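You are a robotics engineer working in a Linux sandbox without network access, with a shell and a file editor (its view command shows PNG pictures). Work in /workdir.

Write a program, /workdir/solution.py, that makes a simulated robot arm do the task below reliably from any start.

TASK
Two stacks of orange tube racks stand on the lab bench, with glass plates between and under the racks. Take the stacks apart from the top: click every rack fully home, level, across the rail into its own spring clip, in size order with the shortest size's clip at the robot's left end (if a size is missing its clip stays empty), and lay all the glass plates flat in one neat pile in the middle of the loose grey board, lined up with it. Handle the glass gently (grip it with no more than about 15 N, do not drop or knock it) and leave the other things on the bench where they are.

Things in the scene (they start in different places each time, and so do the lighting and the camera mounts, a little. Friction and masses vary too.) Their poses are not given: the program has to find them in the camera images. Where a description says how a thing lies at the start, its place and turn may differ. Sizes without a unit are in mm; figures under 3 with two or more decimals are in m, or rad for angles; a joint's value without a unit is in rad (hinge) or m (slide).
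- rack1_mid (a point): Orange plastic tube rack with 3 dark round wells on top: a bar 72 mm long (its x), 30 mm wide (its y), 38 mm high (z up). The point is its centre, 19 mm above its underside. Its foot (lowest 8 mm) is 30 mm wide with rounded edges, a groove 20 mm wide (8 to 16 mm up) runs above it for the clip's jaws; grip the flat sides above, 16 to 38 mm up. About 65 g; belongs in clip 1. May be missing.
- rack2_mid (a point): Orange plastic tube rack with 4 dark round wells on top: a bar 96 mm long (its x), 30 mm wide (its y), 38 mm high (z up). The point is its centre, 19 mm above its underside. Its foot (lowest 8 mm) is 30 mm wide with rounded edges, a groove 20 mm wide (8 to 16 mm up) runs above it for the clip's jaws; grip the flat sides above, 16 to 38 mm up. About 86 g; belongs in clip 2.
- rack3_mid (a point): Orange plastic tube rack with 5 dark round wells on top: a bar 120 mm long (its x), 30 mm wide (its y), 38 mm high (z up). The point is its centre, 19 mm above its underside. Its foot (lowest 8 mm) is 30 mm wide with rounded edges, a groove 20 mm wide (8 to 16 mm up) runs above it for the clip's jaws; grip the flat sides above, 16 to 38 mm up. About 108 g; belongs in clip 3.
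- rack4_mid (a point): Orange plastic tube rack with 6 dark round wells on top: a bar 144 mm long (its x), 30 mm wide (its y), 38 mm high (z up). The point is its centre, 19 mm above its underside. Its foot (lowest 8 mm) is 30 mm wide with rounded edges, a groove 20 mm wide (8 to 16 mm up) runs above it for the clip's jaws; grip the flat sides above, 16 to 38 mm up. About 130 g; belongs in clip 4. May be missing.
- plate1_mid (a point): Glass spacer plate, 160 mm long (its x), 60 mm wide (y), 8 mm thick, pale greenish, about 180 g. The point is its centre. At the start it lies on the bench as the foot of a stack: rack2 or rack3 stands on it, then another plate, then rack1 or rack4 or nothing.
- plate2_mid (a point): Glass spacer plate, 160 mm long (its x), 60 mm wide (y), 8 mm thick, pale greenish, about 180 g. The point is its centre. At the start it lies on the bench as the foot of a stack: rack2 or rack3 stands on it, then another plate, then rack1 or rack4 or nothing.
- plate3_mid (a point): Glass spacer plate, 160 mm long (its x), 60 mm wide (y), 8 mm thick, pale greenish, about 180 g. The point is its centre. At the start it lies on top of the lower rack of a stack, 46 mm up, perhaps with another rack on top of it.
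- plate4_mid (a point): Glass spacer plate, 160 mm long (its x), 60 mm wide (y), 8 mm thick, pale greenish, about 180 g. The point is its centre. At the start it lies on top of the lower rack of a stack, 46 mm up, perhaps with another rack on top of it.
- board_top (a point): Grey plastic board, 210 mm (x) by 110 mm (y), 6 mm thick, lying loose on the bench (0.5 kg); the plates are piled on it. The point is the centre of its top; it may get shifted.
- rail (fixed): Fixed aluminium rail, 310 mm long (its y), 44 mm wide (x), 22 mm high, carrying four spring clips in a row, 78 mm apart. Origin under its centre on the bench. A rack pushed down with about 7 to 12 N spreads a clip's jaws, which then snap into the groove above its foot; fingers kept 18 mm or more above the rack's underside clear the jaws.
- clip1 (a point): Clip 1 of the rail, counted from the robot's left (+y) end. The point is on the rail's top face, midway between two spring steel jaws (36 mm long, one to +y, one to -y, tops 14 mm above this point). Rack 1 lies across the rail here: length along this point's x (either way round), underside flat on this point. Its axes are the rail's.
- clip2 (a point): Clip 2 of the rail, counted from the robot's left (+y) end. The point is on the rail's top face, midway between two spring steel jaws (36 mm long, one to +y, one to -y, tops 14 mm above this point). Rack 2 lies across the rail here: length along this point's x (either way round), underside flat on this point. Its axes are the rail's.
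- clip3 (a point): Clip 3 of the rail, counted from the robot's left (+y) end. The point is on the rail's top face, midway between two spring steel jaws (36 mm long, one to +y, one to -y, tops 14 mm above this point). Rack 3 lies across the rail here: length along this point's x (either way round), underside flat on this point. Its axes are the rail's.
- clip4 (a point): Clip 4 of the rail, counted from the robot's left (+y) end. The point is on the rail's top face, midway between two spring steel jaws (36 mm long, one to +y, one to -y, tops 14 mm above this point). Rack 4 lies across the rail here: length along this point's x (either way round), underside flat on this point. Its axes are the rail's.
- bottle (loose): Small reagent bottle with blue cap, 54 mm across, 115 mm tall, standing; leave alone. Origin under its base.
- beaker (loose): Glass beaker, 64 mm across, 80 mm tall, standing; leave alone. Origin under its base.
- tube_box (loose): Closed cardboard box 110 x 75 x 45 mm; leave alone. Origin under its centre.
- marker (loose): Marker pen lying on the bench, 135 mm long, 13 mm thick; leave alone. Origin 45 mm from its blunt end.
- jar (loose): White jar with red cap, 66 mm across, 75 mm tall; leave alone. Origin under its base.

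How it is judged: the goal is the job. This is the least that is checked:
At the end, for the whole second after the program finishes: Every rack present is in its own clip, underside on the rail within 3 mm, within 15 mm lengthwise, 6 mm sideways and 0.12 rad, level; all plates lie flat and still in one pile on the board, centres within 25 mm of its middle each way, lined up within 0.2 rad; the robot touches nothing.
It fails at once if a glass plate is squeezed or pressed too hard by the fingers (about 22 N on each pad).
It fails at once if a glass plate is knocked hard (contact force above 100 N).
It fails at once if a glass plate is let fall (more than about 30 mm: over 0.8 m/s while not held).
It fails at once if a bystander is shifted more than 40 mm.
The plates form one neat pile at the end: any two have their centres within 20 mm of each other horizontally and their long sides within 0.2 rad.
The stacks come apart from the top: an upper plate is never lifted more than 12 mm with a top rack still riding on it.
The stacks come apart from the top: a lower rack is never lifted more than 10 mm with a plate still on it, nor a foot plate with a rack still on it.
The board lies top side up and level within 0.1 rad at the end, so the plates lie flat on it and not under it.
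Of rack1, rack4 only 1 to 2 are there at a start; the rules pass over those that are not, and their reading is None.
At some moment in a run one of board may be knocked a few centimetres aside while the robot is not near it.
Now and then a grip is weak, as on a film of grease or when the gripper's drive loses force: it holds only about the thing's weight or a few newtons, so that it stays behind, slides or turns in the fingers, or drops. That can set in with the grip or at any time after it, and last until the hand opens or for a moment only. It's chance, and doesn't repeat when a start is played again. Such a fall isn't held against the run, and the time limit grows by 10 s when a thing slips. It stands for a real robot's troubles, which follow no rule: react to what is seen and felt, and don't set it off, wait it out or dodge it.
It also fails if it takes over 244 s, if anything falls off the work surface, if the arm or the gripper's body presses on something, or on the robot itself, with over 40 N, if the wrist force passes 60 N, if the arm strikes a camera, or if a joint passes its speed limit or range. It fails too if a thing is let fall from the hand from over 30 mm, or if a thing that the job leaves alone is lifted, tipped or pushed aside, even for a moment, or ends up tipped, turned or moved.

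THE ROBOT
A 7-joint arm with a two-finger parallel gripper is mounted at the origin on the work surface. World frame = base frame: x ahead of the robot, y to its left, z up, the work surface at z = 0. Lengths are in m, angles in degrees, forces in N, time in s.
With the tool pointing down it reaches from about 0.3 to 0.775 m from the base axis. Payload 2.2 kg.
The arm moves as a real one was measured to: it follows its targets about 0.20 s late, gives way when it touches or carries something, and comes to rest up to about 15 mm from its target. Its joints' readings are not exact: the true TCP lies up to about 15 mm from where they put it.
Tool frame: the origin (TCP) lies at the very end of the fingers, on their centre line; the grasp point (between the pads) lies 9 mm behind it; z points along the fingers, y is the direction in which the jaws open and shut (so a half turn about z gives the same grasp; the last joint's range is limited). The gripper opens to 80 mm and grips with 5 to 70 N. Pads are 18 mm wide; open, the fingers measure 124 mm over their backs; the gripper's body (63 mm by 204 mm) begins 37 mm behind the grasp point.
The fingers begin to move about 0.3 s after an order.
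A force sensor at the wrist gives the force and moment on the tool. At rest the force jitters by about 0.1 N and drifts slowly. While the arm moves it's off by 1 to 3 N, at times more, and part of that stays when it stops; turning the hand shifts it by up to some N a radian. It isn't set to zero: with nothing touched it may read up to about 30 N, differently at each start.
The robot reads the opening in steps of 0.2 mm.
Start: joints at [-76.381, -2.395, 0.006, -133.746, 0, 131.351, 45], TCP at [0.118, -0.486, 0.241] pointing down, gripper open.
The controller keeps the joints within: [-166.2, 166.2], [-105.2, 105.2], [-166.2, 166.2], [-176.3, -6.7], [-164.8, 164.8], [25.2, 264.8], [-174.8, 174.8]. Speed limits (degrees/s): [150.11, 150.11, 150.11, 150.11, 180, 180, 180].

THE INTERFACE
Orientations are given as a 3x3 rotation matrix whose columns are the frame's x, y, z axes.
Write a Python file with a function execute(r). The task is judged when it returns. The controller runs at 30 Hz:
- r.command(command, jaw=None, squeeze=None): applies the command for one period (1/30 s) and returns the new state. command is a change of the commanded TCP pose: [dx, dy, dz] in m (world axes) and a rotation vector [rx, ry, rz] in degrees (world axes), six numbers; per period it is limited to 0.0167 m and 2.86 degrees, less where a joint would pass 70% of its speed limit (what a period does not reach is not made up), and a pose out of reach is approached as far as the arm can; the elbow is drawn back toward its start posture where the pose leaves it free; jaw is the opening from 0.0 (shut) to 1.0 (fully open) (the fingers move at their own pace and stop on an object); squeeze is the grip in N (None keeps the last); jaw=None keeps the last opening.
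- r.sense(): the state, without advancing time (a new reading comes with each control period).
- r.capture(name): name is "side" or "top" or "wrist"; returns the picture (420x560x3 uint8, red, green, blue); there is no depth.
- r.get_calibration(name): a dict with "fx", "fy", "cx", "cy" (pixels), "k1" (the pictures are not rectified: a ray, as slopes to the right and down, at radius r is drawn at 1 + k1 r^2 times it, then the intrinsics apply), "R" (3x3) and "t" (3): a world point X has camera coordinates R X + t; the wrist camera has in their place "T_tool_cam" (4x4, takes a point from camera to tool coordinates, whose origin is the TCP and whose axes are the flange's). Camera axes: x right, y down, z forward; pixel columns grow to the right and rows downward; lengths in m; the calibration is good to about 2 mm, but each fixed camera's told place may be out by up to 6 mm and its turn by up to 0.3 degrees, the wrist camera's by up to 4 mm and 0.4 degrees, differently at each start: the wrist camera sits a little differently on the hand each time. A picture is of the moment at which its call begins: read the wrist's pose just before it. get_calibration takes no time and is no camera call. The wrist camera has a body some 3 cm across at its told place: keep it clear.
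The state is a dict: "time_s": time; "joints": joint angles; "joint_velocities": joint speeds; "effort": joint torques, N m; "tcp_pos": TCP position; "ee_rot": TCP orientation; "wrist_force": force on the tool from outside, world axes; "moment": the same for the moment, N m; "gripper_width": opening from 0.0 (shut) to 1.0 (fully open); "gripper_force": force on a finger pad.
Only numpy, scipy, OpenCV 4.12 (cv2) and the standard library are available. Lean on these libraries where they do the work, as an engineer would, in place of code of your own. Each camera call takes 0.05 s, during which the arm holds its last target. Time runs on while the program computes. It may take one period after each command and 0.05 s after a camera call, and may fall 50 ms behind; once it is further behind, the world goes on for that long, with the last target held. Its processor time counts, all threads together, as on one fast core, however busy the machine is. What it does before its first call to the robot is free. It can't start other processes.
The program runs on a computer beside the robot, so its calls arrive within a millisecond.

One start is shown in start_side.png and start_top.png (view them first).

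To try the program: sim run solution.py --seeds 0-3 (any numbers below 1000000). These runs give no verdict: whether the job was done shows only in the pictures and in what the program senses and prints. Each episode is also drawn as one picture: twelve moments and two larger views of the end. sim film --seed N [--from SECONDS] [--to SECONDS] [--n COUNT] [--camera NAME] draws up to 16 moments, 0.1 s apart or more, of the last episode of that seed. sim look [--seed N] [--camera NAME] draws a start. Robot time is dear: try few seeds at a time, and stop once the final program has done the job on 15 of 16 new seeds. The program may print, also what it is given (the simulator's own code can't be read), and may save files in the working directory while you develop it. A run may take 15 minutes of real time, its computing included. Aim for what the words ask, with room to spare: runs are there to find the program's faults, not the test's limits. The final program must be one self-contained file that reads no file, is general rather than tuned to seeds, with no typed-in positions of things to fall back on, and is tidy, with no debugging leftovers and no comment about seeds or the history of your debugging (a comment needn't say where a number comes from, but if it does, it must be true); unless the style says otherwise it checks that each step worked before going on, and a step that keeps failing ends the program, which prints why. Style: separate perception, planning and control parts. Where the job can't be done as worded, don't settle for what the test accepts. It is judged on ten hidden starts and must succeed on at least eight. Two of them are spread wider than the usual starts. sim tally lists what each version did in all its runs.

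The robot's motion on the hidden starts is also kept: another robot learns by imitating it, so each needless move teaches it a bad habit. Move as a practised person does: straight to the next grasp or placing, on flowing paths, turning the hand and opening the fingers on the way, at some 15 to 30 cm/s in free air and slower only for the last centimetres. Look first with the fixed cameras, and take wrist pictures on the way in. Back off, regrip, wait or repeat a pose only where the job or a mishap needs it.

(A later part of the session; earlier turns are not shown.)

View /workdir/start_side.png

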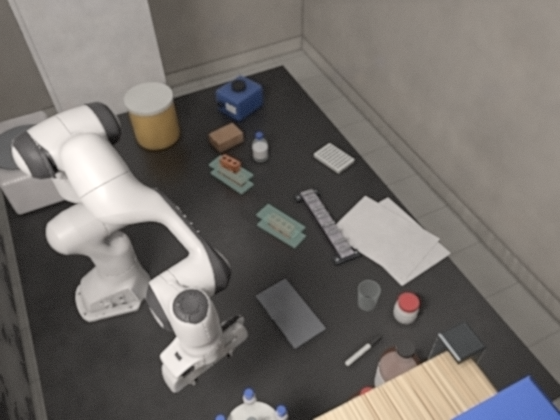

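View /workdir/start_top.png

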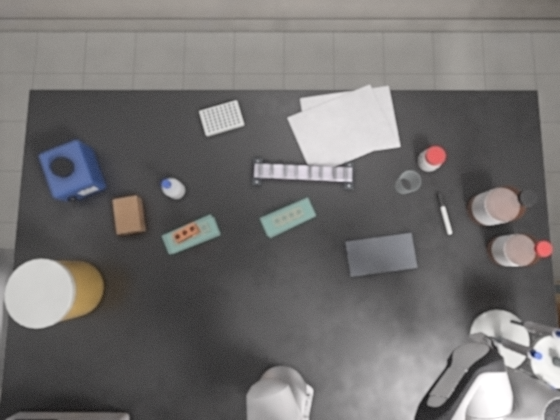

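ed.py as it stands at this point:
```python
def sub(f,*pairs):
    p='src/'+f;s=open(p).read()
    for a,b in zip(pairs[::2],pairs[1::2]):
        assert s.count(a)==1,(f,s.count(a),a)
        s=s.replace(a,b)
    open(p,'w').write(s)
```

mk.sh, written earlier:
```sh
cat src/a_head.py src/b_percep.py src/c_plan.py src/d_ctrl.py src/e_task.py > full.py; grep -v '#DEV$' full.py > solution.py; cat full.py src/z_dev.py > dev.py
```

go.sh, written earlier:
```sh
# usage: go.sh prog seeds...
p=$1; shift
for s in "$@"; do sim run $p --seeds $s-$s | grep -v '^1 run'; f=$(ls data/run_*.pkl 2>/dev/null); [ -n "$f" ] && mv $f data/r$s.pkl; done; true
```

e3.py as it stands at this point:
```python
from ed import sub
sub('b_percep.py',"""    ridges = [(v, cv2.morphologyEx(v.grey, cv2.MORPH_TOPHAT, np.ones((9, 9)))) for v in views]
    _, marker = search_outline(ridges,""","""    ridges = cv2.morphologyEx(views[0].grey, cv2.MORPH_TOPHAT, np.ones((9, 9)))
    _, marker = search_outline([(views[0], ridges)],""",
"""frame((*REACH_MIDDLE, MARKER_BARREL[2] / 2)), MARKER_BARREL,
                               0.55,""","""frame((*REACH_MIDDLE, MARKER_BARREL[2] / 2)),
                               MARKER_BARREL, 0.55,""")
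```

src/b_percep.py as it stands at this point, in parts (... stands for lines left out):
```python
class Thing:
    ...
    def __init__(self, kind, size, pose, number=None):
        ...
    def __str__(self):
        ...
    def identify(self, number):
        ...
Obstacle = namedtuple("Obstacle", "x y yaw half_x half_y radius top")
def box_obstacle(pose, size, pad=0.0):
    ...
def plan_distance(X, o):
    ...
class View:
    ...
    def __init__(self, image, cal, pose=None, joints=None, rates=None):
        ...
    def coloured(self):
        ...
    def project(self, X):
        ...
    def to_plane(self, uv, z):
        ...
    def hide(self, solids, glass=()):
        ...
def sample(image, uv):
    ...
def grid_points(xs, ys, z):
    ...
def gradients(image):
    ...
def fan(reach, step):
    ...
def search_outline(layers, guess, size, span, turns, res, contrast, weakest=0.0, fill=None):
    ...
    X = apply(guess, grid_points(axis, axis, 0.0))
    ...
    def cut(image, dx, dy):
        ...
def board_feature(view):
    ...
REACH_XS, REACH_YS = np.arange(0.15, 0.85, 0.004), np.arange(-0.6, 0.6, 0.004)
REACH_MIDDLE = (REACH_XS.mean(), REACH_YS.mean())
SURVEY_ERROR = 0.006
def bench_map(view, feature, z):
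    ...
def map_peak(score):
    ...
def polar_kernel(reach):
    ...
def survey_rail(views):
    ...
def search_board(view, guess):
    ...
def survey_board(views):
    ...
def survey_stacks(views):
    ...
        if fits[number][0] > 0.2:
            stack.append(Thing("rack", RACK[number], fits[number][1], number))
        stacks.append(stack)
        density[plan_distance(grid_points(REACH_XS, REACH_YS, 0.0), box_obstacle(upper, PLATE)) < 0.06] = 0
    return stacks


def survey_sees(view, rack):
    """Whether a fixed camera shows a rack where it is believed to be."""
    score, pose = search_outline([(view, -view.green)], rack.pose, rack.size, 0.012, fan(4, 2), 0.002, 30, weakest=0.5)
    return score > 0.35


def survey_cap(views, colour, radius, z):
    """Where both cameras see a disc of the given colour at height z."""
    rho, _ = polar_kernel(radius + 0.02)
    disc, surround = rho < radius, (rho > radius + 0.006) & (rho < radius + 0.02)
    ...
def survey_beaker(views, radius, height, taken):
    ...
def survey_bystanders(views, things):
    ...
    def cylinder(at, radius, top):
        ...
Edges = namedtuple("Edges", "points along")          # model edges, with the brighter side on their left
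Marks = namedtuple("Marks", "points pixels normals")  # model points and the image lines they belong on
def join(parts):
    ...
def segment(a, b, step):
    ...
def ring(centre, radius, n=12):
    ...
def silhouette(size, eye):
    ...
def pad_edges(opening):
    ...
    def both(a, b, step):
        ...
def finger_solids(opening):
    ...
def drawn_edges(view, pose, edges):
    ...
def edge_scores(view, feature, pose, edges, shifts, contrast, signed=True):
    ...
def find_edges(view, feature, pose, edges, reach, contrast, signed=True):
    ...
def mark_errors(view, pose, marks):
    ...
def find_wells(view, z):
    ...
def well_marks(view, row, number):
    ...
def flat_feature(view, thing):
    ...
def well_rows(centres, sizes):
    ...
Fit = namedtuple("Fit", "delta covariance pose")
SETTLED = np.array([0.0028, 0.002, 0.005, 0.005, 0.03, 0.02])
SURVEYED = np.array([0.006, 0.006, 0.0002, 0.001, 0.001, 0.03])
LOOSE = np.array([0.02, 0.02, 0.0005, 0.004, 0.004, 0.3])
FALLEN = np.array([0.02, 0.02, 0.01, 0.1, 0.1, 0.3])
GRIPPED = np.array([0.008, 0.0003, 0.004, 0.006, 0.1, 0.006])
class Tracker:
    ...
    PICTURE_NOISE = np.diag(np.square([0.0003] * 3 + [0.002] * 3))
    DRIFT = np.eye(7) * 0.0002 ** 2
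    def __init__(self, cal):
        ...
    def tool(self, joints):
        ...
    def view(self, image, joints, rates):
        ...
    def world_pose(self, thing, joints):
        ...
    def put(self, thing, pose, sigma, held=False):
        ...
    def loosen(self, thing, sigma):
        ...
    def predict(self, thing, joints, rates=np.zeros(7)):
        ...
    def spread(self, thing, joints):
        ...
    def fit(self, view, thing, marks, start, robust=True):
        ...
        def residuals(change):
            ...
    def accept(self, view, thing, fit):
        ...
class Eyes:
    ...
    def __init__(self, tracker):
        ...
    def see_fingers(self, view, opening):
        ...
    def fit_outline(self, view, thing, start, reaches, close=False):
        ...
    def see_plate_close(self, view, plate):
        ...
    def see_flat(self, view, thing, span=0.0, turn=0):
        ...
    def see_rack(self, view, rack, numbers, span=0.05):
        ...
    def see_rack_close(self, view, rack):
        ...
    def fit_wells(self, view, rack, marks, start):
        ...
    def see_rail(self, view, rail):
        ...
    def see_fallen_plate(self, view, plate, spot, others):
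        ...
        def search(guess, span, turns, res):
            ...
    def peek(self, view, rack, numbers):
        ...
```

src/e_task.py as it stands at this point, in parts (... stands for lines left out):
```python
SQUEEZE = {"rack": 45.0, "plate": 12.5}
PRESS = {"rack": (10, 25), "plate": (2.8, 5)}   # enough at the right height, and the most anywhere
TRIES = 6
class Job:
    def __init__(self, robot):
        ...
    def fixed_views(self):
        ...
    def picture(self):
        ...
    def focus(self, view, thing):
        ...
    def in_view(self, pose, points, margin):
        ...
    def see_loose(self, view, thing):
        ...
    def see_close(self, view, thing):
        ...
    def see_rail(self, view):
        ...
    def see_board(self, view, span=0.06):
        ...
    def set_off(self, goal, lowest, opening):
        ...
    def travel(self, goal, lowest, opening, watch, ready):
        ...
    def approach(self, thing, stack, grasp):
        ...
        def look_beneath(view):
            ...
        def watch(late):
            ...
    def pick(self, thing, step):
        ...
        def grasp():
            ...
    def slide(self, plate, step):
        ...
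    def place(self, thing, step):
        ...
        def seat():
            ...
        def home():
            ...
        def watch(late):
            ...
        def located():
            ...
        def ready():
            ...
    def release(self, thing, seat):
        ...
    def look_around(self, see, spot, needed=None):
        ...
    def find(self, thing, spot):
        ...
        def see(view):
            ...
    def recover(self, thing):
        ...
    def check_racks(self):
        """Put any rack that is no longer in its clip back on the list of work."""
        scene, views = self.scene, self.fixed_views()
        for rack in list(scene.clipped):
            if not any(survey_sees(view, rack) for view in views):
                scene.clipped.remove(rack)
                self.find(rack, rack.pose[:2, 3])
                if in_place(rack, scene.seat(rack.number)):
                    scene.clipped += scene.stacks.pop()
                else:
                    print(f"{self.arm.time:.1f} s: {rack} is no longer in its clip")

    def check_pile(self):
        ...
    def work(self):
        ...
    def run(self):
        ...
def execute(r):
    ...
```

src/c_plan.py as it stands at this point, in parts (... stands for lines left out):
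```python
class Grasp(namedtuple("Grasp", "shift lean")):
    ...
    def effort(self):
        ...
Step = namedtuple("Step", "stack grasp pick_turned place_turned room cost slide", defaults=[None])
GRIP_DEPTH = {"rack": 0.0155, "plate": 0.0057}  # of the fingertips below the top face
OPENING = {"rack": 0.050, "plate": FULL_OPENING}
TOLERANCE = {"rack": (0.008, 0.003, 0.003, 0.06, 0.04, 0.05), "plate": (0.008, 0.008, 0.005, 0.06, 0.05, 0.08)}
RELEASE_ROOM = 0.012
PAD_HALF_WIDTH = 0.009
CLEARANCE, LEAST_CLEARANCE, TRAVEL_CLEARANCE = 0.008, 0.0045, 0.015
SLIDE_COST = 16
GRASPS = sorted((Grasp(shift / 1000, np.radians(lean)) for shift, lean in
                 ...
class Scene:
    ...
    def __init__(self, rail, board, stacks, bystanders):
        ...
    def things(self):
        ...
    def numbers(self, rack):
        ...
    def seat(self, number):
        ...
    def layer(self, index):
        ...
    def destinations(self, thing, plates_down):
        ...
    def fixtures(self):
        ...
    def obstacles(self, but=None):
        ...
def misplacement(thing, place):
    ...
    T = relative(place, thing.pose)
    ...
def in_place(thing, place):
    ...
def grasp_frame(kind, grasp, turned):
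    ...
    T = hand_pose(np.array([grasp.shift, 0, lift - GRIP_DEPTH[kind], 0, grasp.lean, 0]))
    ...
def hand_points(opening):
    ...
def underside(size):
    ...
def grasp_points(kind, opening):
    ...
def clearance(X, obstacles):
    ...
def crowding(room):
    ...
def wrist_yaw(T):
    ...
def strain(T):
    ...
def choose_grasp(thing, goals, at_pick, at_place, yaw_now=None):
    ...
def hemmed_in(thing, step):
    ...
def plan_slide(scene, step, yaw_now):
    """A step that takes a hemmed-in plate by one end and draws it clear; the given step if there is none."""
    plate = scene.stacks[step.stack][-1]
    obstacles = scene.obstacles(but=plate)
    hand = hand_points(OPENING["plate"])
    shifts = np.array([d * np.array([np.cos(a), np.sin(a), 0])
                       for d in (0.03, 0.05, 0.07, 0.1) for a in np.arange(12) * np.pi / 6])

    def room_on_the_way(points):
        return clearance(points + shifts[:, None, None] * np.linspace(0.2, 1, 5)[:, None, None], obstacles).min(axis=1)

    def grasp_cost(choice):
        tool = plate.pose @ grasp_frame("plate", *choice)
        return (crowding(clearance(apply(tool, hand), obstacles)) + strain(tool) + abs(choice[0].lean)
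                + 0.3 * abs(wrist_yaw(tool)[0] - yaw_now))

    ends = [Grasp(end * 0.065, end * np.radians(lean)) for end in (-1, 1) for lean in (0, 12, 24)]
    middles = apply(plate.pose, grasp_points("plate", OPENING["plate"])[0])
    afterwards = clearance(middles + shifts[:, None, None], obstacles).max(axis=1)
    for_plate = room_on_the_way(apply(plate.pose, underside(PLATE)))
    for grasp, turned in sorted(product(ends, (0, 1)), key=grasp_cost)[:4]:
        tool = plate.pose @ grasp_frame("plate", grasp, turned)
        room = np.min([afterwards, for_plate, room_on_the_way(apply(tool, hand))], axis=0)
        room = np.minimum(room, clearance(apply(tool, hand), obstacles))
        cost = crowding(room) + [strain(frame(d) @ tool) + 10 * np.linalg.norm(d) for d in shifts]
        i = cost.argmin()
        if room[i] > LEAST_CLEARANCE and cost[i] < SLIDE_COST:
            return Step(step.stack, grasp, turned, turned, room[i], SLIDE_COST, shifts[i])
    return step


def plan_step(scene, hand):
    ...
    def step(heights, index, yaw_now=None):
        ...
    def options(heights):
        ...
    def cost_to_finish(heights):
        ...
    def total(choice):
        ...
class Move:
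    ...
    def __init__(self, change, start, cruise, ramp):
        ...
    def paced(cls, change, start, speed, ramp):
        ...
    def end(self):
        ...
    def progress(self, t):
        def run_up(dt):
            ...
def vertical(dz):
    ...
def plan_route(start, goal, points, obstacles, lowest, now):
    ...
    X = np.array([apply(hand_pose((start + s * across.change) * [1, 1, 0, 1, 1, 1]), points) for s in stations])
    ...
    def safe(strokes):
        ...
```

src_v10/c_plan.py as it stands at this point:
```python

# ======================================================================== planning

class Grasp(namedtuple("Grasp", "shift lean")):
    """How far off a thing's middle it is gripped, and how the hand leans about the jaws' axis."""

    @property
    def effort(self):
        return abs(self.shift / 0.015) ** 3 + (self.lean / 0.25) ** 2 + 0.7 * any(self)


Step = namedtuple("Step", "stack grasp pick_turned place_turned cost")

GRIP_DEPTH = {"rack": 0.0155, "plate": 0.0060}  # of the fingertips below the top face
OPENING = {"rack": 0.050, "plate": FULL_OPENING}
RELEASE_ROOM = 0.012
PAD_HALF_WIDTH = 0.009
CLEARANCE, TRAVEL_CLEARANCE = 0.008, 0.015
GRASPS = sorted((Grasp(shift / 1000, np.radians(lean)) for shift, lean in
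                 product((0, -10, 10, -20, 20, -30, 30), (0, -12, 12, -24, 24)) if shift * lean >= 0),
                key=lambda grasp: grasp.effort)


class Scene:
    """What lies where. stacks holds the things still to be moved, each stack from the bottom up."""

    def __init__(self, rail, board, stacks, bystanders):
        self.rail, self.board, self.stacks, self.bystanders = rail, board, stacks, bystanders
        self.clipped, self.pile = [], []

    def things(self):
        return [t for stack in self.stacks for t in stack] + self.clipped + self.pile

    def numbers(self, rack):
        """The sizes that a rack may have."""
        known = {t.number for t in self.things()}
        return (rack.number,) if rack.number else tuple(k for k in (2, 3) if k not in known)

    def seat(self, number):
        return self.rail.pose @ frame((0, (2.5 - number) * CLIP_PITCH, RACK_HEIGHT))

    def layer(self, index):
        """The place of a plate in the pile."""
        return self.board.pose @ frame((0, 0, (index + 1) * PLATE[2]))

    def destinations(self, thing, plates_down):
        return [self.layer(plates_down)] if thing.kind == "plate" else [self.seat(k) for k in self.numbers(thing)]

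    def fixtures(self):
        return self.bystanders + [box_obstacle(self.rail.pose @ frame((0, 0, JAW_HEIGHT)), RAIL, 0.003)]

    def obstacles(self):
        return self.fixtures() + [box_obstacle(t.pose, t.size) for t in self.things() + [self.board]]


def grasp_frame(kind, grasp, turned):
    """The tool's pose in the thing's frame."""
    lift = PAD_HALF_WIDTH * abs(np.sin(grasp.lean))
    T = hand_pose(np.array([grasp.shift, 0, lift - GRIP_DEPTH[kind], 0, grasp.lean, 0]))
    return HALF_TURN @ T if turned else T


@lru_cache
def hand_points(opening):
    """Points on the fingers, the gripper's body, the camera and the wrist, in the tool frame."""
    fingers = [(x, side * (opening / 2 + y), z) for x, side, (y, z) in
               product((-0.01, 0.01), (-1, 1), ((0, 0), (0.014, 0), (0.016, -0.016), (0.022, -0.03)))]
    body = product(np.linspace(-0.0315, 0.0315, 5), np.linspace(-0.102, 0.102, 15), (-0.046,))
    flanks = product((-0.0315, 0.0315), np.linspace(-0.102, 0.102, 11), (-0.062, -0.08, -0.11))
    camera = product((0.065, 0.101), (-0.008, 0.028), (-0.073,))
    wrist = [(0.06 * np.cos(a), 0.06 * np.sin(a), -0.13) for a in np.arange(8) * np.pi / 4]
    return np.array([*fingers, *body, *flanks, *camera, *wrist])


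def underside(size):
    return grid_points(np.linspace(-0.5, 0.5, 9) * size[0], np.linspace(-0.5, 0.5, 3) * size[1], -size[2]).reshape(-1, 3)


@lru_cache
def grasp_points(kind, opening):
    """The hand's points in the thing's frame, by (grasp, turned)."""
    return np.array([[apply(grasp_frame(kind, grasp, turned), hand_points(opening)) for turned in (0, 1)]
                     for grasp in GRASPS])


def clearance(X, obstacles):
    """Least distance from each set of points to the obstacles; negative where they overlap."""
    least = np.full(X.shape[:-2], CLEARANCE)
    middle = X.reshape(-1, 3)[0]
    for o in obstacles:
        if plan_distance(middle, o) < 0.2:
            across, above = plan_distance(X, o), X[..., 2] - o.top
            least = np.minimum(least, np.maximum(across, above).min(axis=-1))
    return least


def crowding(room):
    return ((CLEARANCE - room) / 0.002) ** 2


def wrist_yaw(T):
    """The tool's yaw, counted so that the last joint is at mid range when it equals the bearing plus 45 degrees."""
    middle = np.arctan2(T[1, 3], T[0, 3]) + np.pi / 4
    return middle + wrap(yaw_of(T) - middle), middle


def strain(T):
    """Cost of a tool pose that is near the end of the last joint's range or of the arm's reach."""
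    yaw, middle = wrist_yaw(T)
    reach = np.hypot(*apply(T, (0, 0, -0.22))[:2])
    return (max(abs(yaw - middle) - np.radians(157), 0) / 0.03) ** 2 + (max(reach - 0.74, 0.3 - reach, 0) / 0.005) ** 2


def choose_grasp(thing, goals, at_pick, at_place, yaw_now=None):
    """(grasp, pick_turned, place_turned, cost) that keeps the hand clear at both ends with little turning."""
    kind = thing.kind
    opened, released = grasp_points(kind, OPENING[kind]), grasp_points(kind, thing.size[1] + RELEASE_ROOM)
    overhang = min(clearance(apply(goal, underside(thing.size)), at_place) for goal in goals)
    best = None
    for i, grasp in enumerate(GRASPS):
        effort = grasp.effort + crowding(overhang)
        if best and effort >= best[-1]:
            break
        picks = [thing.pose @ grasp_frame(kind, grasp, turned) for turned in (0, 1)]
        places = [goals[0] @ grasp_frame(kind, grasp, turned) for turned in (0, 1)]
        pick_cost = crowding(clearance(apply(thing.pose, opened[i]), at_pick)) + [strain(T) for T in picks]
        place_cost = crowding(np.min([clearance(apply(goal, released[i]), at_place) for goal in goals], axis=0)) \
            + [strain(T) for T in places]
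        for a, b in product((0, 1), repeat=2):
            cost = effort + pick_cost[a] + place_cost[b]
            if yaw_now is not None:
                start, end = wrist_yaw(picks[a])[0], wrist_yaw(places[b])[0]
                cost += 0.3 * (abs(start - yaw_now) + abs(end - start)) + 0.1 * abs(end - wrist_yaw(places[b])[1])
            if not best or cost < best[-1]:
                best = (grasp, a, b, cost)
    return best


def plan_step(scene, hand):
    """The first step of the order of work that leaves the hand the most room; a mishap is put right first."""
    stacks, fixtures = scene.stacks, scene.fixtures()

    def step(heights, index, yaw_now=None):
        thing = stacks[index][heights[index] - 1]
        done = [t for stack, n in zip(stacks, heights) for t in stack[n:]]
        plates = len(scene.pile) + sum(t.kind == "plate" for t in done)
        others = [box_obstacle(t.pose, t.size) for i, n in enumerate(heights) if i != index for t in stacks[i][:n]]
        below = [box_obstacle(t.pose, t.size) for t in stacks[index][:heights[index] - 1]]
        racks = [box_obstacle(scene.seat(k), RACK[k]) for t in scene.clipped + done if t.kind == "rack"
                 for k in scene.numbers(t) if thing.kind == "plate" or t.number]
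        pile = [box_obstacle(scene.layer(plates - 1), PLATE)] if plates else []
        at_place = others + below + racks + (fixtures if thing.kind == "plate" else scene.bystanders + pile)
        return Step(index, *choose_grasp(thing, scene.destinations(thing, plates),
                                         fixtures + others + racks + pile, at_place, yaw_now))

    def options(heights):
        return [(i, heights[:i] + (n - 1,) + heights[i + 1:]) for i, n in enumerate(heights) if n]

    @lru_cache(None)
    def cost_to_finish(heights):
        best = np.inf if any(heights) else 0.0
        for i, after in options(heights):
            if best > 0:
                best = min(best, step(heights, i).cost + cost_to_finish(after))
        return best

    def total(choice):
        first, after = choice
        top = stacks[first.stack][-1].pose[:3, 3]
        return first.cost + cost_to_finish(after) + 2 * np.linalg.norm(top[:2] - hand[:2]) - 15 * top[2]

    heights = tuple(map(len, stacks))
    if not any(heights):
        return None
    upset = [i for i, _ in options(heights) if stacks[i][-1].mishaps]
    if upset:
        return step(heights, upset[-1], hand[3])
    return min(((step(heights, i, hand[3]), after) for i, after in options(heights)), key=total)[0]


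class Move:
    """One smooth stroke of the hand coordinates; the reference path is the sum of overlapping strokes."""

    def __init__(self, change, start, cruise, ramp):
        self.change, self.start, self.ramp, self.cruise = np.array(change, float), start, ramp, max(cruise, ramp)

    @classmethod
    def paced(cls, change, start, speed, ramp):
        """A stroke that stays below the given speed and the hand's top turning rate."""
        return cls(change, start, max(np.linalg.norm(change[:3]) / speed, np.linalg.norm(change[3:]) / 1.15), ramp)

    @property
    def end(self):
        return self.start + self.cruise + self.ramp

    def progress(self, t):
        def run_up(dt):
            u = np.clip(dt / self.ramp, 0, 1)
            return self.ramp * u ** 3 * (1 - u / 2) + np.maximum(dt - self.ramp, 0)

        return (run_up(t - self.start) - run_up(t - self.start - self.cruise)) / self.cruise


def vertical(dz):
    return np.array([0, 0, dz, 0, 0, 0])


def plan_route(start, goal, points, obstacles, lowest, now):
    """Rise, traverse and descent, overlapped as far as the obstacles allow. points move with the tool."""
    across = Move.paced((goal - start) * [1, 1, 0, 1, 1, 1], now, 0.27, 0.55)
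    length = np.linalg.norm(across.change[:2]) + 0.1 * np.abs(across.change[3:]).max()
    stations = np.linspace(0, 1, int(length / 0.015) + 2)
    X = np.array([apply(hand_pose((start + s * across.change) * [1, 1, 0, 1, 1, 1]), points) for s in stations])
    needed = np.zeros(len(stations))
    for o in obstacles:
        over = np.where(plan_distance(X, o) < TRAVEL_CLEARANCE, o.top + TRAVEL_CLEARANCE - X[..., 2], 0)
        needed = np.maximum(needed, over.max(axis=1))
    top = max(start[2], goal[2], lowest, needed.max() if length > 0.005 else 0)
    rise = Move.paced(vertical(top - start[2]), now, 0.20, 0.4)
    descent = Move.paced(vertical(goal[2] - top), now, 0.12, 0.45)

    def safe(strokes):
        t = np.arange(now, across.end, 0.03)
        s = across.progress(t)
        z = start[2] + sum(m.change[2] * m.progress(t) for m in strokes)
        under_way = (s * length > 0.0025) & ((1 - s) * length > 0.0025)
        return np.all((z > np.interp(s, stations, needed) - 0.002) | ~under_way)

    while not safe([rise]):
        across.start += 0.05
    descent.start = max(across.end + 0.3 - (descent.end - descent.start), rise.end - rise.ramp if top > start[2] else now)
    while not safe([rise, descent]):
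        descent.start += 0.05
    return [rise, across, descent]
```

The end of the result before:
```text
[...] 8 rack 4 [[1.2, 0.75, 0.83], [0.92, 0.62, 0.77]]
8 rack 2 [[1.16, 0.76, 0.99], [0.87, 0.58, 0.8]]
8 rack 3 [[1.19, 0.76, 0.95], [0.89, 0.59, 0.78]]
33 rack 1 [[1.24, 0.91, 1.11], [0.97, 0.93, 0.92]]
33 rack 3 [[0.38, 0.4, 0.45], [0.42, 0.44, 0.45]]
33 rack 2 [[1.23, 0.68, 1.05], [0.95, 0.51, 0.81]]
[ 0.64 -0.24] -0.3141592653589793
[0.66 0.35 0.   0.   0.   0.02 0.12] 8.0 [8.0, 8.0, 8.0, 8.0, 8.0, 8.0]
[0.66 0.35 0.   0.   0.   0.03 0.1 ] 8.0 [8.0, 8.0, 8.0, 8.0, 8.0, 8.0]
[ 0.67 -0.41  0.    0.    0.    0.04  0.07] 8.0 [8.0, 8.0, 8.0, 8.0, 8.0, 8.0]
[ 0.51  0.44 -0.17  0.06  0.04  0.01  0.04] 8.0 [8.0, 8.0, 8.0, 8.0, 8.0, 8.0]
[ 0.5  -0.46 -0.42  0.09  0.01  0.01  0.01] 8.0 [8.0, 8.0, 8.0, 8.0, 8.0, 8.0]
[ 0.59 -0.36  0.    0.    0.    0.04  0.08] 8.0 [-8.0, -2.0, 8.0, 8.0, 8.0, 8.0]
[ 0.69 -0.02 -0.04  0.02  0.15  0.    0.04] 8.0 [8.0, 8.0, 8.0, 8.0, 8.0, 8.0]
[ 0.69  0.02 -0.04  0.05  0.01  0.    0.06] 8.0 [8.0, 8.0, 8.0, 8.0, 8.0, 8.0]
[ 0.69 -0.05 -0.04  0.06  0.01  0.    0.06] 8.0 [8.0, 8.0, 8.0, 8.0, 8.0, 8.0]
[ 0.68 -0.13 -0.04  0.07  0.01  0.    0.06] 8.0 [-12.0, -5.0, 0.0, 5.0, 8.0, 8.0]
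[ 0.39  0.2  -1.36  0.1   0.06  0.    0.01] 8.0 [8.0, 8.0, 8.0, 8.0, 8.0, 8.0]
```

```bash
cd /workdir && cat > e4.py <<'E'
from ed import sub
sub('b_percep.py','''def survey_sees(view, rack):
    """Whether a fixed camera shows a rack where it is believed to be."""
    score, pose = search_outline([(view, -view.green)], rack.pose, rack.size, 0.012, fan(4, 2), 0.002, 30, weakest=0.5)
    return score > 0.35
''','''def survey_confirms(views, rack):
    """Whether the top or the side camera shows a rack where it is believed to be."""
    return any(search_outline([(view, -view.green)], rack.pose, rack.size, 0.01, fan(2, 2), 0.002, 10,
                              weakest=0.5, fill=40)[0] > least for view, least in zip(views, (1.0, 0.8)))
''')
sub('e_task.py',"not any(survey_sees(view, rack) for view in views)","not survey_confirms(views, rack)")
sub('c_plan.py',"""    ends = [Grasp(end * 0.065, end * np.radians(lean)) for end in (-1, 1) for lean in (0, 12, 24)]
""","","product(ends, (0, 1))","product(END_GRASPS, (0, 1))",
"""                key=lambda grasp: grasp.effort)
""","""                key=lambda grasp: grasp.effort)
# A positive lean lowers the wrist camera, so the steepest one is only taken the other way.
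END_GRASPS = [Grasp(end * 0.066, end * np.radians(lean)) for end, leans in ((1, (0, 12, 24)), (-1, (0, 12, 24, 36)))
              for lean in leans]
""","key=grasp_cost)[:4]","key=grasp_cost)[:8]")
E
python3 e4.py; sh mk.sh; python3 t11.py | grep -E '^(6|31|33|42) '; cat dev.py src/touch.py > dev2.py; sh go.sh dev2.py 33 6
```

```text
6 h2(10,12) pick:beaker1; h1(30,12) pick:beaker-3  ||  h2(10,12) pick:beaker1; h1(-30,-12) pick:beaker-3
31 h2(-10,-12) pick:beaker4; h1(-30,0) pick:jar6  ||  same
33   ||  SLIDE[-0.066 -0.   ][-35. -61.   0.] room8 0.06s
42 h4(20,0) put:bottle5; SLIDE[0.066 0.   ][-15.  26.   0.] room8 0.04s  ||  h4(20,0) put:bottle5; SLIDE[0.066 0.   ][-15.  26.   0.] room8 0.03s
seed 33: ran (71.58 s, 0.98 s of it while the program computed)
  peaks (forces smoothed over 0.04 s; joint_speed as a share of its limit): {'wrist_N': 13.71, 'joint_speed': 0.51}
  printed:
    4.0 s: the grip on rack 1 is weak
    5.3 s: the grip on rack 1 is weak
        True 0.007 [0. 0.] (1, 0) 8 1
    rack 1 10.5 True [-0.3  0.   0.2 -0.6 -0.2  0.5] [ 0.2  0.  -0.3 -0.6  4.6  3.5]
        True 0.053 [0. 0.] (0, 0) 8 0
    plate 17.8 True [-0.5  0.2 -0.3  0.9  1.3  0.9] [-0.2 -0.  -0.4  0.9  2.4  0.2]
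        True 0.001 [0. 0.] (0, 0) 8 0
    plate 26.8 True [ 0.1 -0.1  0.4 -0.  -1.  -1.3] [ 0.2 -0.3  0.4 -0.1 -2.8 -0.2]
        True 0.006 [0. 0.] (0, 0) 8 1
    rack 3 33.9 True [ 0.2  0.4  0.4 -1.1 -0.2 -0.6] [ 0.2  0.4  0.4 -1.1 -6.  -1.9]
        True 0.007 [0. 0.] (0, 0) 8 0
    plate 45.5 True [-0.4  0.  -0.  -1.2  0.3 -5. ] [ 0.5 -0.2 -0.2 -1.2 -5.7 -2.4]
        True 0.010 [0. 0.] (0, 0) 8 1
    rack 2 54.2 True [ 0.3  0.3  0.2  1.1  0.7 -1.2] [  0.6   0.3   0.8   1.1 -14.4  -2.7]
        True 0.001 [0. 0.] (0, 0) 8 0
    plate 62.4 True [-0.1 -0.4  0.4 -1.  -1.2  0.4] [-0.1 -0.4  0.4 -1.  -3.9  0.3]
    pile [-0.  -0.4  0.5 -1.4 -0.2  0.8]
    touch z -0.19989731342592854
    Done after 69 s.
seed 33 drawn, picture: /workdir/pics/film_61_33.png
seed 6: ran (66.83 s, 1.12 s of it while the program computed)
  peaks (forces smoothed over 0.04 s; joint_speed as a share of its limit): {'wrist_N': 15.21, 'joint_speed': 0.68}
  printed:
        True 0.001 [0. 0.] (0, 0) 8 0
    rack 4 8.1 True [-0.7  0.2 -0.9  0.1  2.6 -0.5] [-0.7  0.2 -0.5  0.1  0.5  0.5]
        True 0.002 [0. 0.] (0, 0) 8 1
    plate 16.2 True [ 0.5 -0.5 -0.5 -0.6 -0.6  0.8] [ 0.5 -0.4 -0.8 -0.5  2.5  0.1]
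        True 0.000 [0. 0.] (0, 0) 8 1
    plate 24.1 True [ 0.4 -0.6 -1.  -1.4 -1.4  0.2] [ 0.2  0.2 -1.1 -1.3  1.9 -2.1]
        True 0.014 [0. 0.] (0, 0) 8 0
    rack 3 31.4 True [-0.4  1.  -0.8  0.6  2.4  0.8] [-0.1  1.1 -0.2  0.6 -8.1 -0.3]
        True 0.011 [-0.02 -0.21] (0, 0) 4 8
    rack 2 38.0 True [-0.1  0.3 -1.3 -0.7  2.4  1. ] [ 0.2  0.5 -0.8 -0.7  1.   3. ]
        True 0.002 [0. 0.] (0, 0) 7 1
    plate 50.6 True [ 0.3 -0.2 -0.4 -0.4 -0.3 -2.2] [ 0.5 -0.1 -0.4 -0.4  2.  -0.2]
        True 0.001 [0. 0.] (0, 0) 8 1
    plate 58.4 True [ 0.4 -0.6 -0.9 -1.4 -0.8 -3.3] [ 0.3 -0.1 -1.  -1.4  1.4 -0.5]
    pile [ 0.2 -0.  -0.8 -1.6  3.7  0.1]
    touch z -0.9438875301422678
    Done after 65 s.
seed 6 drawn, picture: /workdir/pics/film_62_6.png
```

View /workdir/pics/film_61_33.png

```bash
cd /workdir && sim tally | tail -2; python3 an.py 6 p 0 60;  python3 an.py 6 e 30 52 | cut -c1-130; python3 an.py 33 e | grep False | cut -c1-100;python3 an.py 6 e | grep False | cut -c1-100
```

View /workdir/pics/p.png

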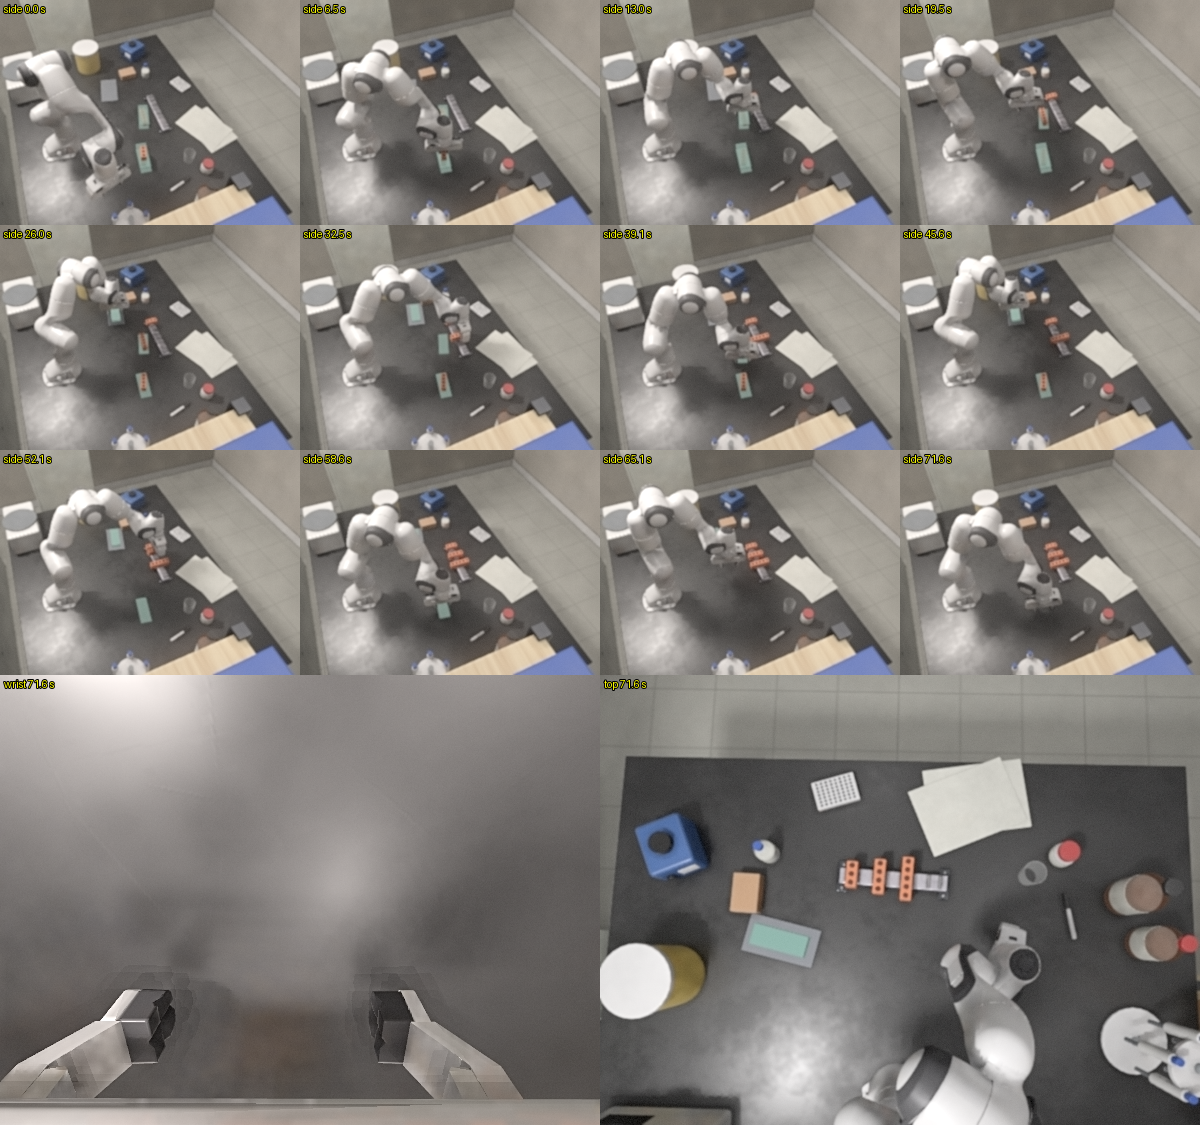

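```text
version 11, dev2.py: 2 runs, on seeds 6,33; peak wrist force 15 N, highest fall 0 mm, largest shift of a thing to be left alone 4 mm
The program as it stands hasn't run.
32 31.36 see_rack_close rack 3 True 4ms [(array([689.03, -54.36,  59.88]), -1.7)] [ 0.04  0.62  0.61  0.04  1.73 -0.55 -0.72] [-0.
33 32.31 see_rack rack 2 True 7ms [(array([ 636.67, -234.32,   45.95]), -33.0)] [ 0.05  0.61  0.6   0.04  1.73 -0.55 -0.72] [-0.45
33 32.31 see_fingers  True 4ms [] [ 0.05  0.62  0.6   0.04  1.73 -0.55 -0.72] [-0.43 -0.38  1.41 -0.27  0.91  1.58]
34 32.52 see_rack rack 2 True 8ms [(array([ 636.64, -234.33,   45.91]), -32.9)] [ 0.06  0.61  0.59  0.04  1.73 -0.55 -0.72] [-0.43
34 32.52 see_fingers  True 7ms [] [ 0.06  0.61  0.59  0.04  1.73 -0.55 -0.72] [-0.42 -0.38  1.41 -0.24  0.89  1.58]
35 32.74 see_rack rack 2 True 3ms [(array([ 636.55, -234.41,   45.9 ]), -32.9)] [ 0.06  0.61  0.6   0.04  1.7  -0.55 -0.69] [-0.42
35 32.74 see_flat plate True 19ms [(array([ 641.39, -233.92,    8.03]), -15.6)] [ 0.05  0.61  0.61  0.05  1.7  -0.56 -0.69] [-0.42
35 32.74 see_fingers  True 7ms [] [ 0.05  0.62  0.61  0.05  1.7  -0.55 -0.69] [-0.4  -0.36  1.4  -0.13  0.78  1.58]
36 35.49 see_rail rail True 7ms [(array([690.32, -16.54,  22.09]), -1.7)] [ 0.06  0.61  0.58  0.01  1.75 -0.54 -0.72] [-0.4  -0.42
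36 35.49 see_rack_close rack 2 False 2ms [(array([666.04, -88.05, 130.09]), -15.2)] [ 0.06  0.61  0.58  0.01  1.75 -0.54 -0.72] [-
37 35.71 see_rail rail True 7ms [(array([690.19, -16.08,  22.09]), -1.7)] [ 0.11  0.62  0.47  0.01  1.84 -0.57 -0.82] [-0.44 -0.53
37 35.71 see_rack_close rack 2 False 3ms [(array([679.36, -33.58, 129.53]), -8.2)] [ 0.11  0.62  0.47  0.01  1.84 -0.57 -0.82] [-0
38 35.92 see_rail rail True 7ms [(array([690.14, -15.99,  22.1 ]), -1.7)] [ 0.12  0.62  0.44  0.02  1.85 -0.59 -0.84] [-0.44 -0.53
38 35.92 see_rack_close rack 2 True 3ms [(array([687.04,  11.37, 114.79]), -3.2)] [ 0.12  0.62  0.44  0.02  1.85 -0.59 -0.83] [-0.
39 37.98 see_rack_close rack 2 True 7ms [(array([691.49,  23.52,  59.33]), -1.5)] [ 0.11  0.62  0.44  0.02  1.85 -0.59 -0.83] [-0.
40 39.42 see_flat plate True 15ms [(array([ 640.71, -234.46,    7.6 ]), -15.7)] [ 0.12  0.57  0.42 -0.04  1.93 -0.5  -0.91] [-0.43
41 39.64 see_flat plate True 11ms [(array([ 640.47, -234.14,    7.71]), -15.7)] [ 0.12  0.59  0.43 -0.01  1.94 -0.53 -0.91] [-0.45
42 39.86 see_flat plate True 12ms [(array([ 640.37, -234.14,    7.75]), -15.7)] [ 0.13  0.6   0.42 -0.    1.95 -0.55 -0.91] [-0.45
43 43.27 see_plate_close plate True 11ms [(array([ 541.8 , -234.87,    7.17]), -16.0)] [ 0.13  0.6   0.42  0.    1.94 -0.56 -0.9 ]
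44 43.36 see_flat plate True 15ms [(array([ 541.83, -234.91,    7.19]), -16.0)] [ 0.13  0.6   0.42  0.01  1.94 -0.56 -0.9 ] [-0.45
45 44.17 see_flat plate True 8ms [(array([ 541.73, -235.28,    7.26]), -16.1)] [ 0.12  0.57  0.45 -0.05  2.03 -0.59 -0.96] [-0.47 
46 44.39 see_flat plate True 7ms [(array([ 541.79, -235.36,    7.33]), -16.1)] [ 0.1   0.57  0.47 -0.07  2.06 -0.6  -0.98] [-0.49 
47 48.17 see_flat board True 7ms [(array([392.74, 250.35,   5.87]), -77.8)] [ 0.01  0.59  0.51 -0.02  2.04 -0.61 -0.97] [-0.48 -0.
47 48.17 see_plate_close plate True 11ms [(array([423.97, 146.25,  99.82]), -64.9)] [ 0.01  0.59  0.51 -0.02  2.04 -0.61 -0.97] [-
48 48.42 see_flat board True 11ms [(array([392.95, 250.33,   5.83]), -77.8)] [ 0.04  0.59  0.51  0.03  2.04 -0.61 -0.98] [-0.46 -0
48 48.42 see_plate_close plate True 8ms [(array([406.04, 204.25,  98.7 ]), -72.5)] [ 0.04  0.59  0.51  0.03  2.04 -0.61 -0.98] [-0
49 48.64 see_flat board True 7ms [(array([393.09, 250.22,   5.83]), -77.8)] [ 0.05  0.61  0.55  0.07  2.03 -0.62 -0.98] [-0.5  -0.
49 48.64 see_plate_close plate True 8ms [(array([393.79, 245.3 ,  80.  ]), -76.4)] [ 0.05  0.61  0.55  0.07  2.03 -0.62 -0.98] [-0
50 48.86 see_flat board True 12ms [(array([393.06, 250.12,   5.82]), -77.8)] [ 0.05  0.6   0.56  0.07  2.03 -0.64 -0.97] [-0.54 -0
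50 48.86 see_plate_close plate True 7ms [(array([393.67, 248.82,  53.11]), -77.7)] [ 0.05  0.6   0.56  0.07  2.03 -0.64 -0.97] [-0
51 50.64 see_plate_close plate True 11ms [(array([393.07, 249.62,  29.45]), -77.8)] [ 0.06  0.6   0.56  0.07  2.03 -0.64 -0.97] [-
3 1.79 see_rack rack 1 False 3ms [(array([ 366.41, -264.45,   92.  ]), 75.0)] [0. 0. 0. 0. 0. 0. 0.]
12 11.46 see_flat plate False 19ms [(array([482.1 ,   7.28,  54.  ]), 70.0)] [-0.16  0.41 -0.01 -0.3
16 15.32 see_flat board False 27ms [(array([362.03, 349.22,   6.  ]), 74.0)] [-0.18  0.41 -0.03 -0.2
18 16.06 see_flat board False 7ms [(array([410.92, 337.21,   5.95]), 76.3)] [-0.16  0.33 -0.04 -0.36
19 16.27 see_flat board False 10ms [(array([410.93, 337.21,   5.95]), 76.3)] [-0.16  0.33 -0.04 -0.3
25 24.91 see_flat board False 11ms [(array([409.61, 336.76,   5.88]), 76.2)] [-0.29  0.28  0.12 -0.3
29 28.31 see_rack rack 3 False 4ms [(array([485.65,   4.55,  46.  ]), 79.0)] [-0.4   0.29  0.21 -0.3
47 48.01 see_rack rack 2 False 3ms [(array([ 366.55, -271.59,   46.  ]), 66.0)] [-0.55  0.33  0.42 -
50 51.73 see_rack_close rack 2 False 0ms [(array([529.62, -34.64, 129.58]), 15.2)] [-0.62  0.34  0.4
51 51.94 see_rack_close rack 2 False 3ms [(array([560.5 ,  10.06, 128.11]), 5.6)] [-0.62  0.34  0.49
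11 8.78 see_flat plate False 23ms [(array([ 632.36, -234.84,   54.  ]), -15.0)] [ 0.12  0.59  0.46 -
14 12.93 see_flat board False 7ms [(array([388.31, 200.93,   6.  ]), -78.0)] [ 0.14  0.58  0.43 -0.0
15 13.15 see_flat board False 11ms [(array([388.31, 200.93,   6.  ]), -78.0)] [ 0.15  0.58  0.43 -0.
16 13.37 see_flat board False 20ms [(array([388.31, 200.93,   6.  ]), -78.0)] [ 0.15  0.58  0.43 -0.
36 35.49 see_rack_close rack 2 False 2ms [(array([666.04, -88.05, 130.09]), -15.2)] [ 0.06  0.61  0.
37 35.71 see_rack_close rack 2 False 3ms [(array([679.36, -33.58, 129.53]), -8.2)] [ 0.11  0.62  0.4
```

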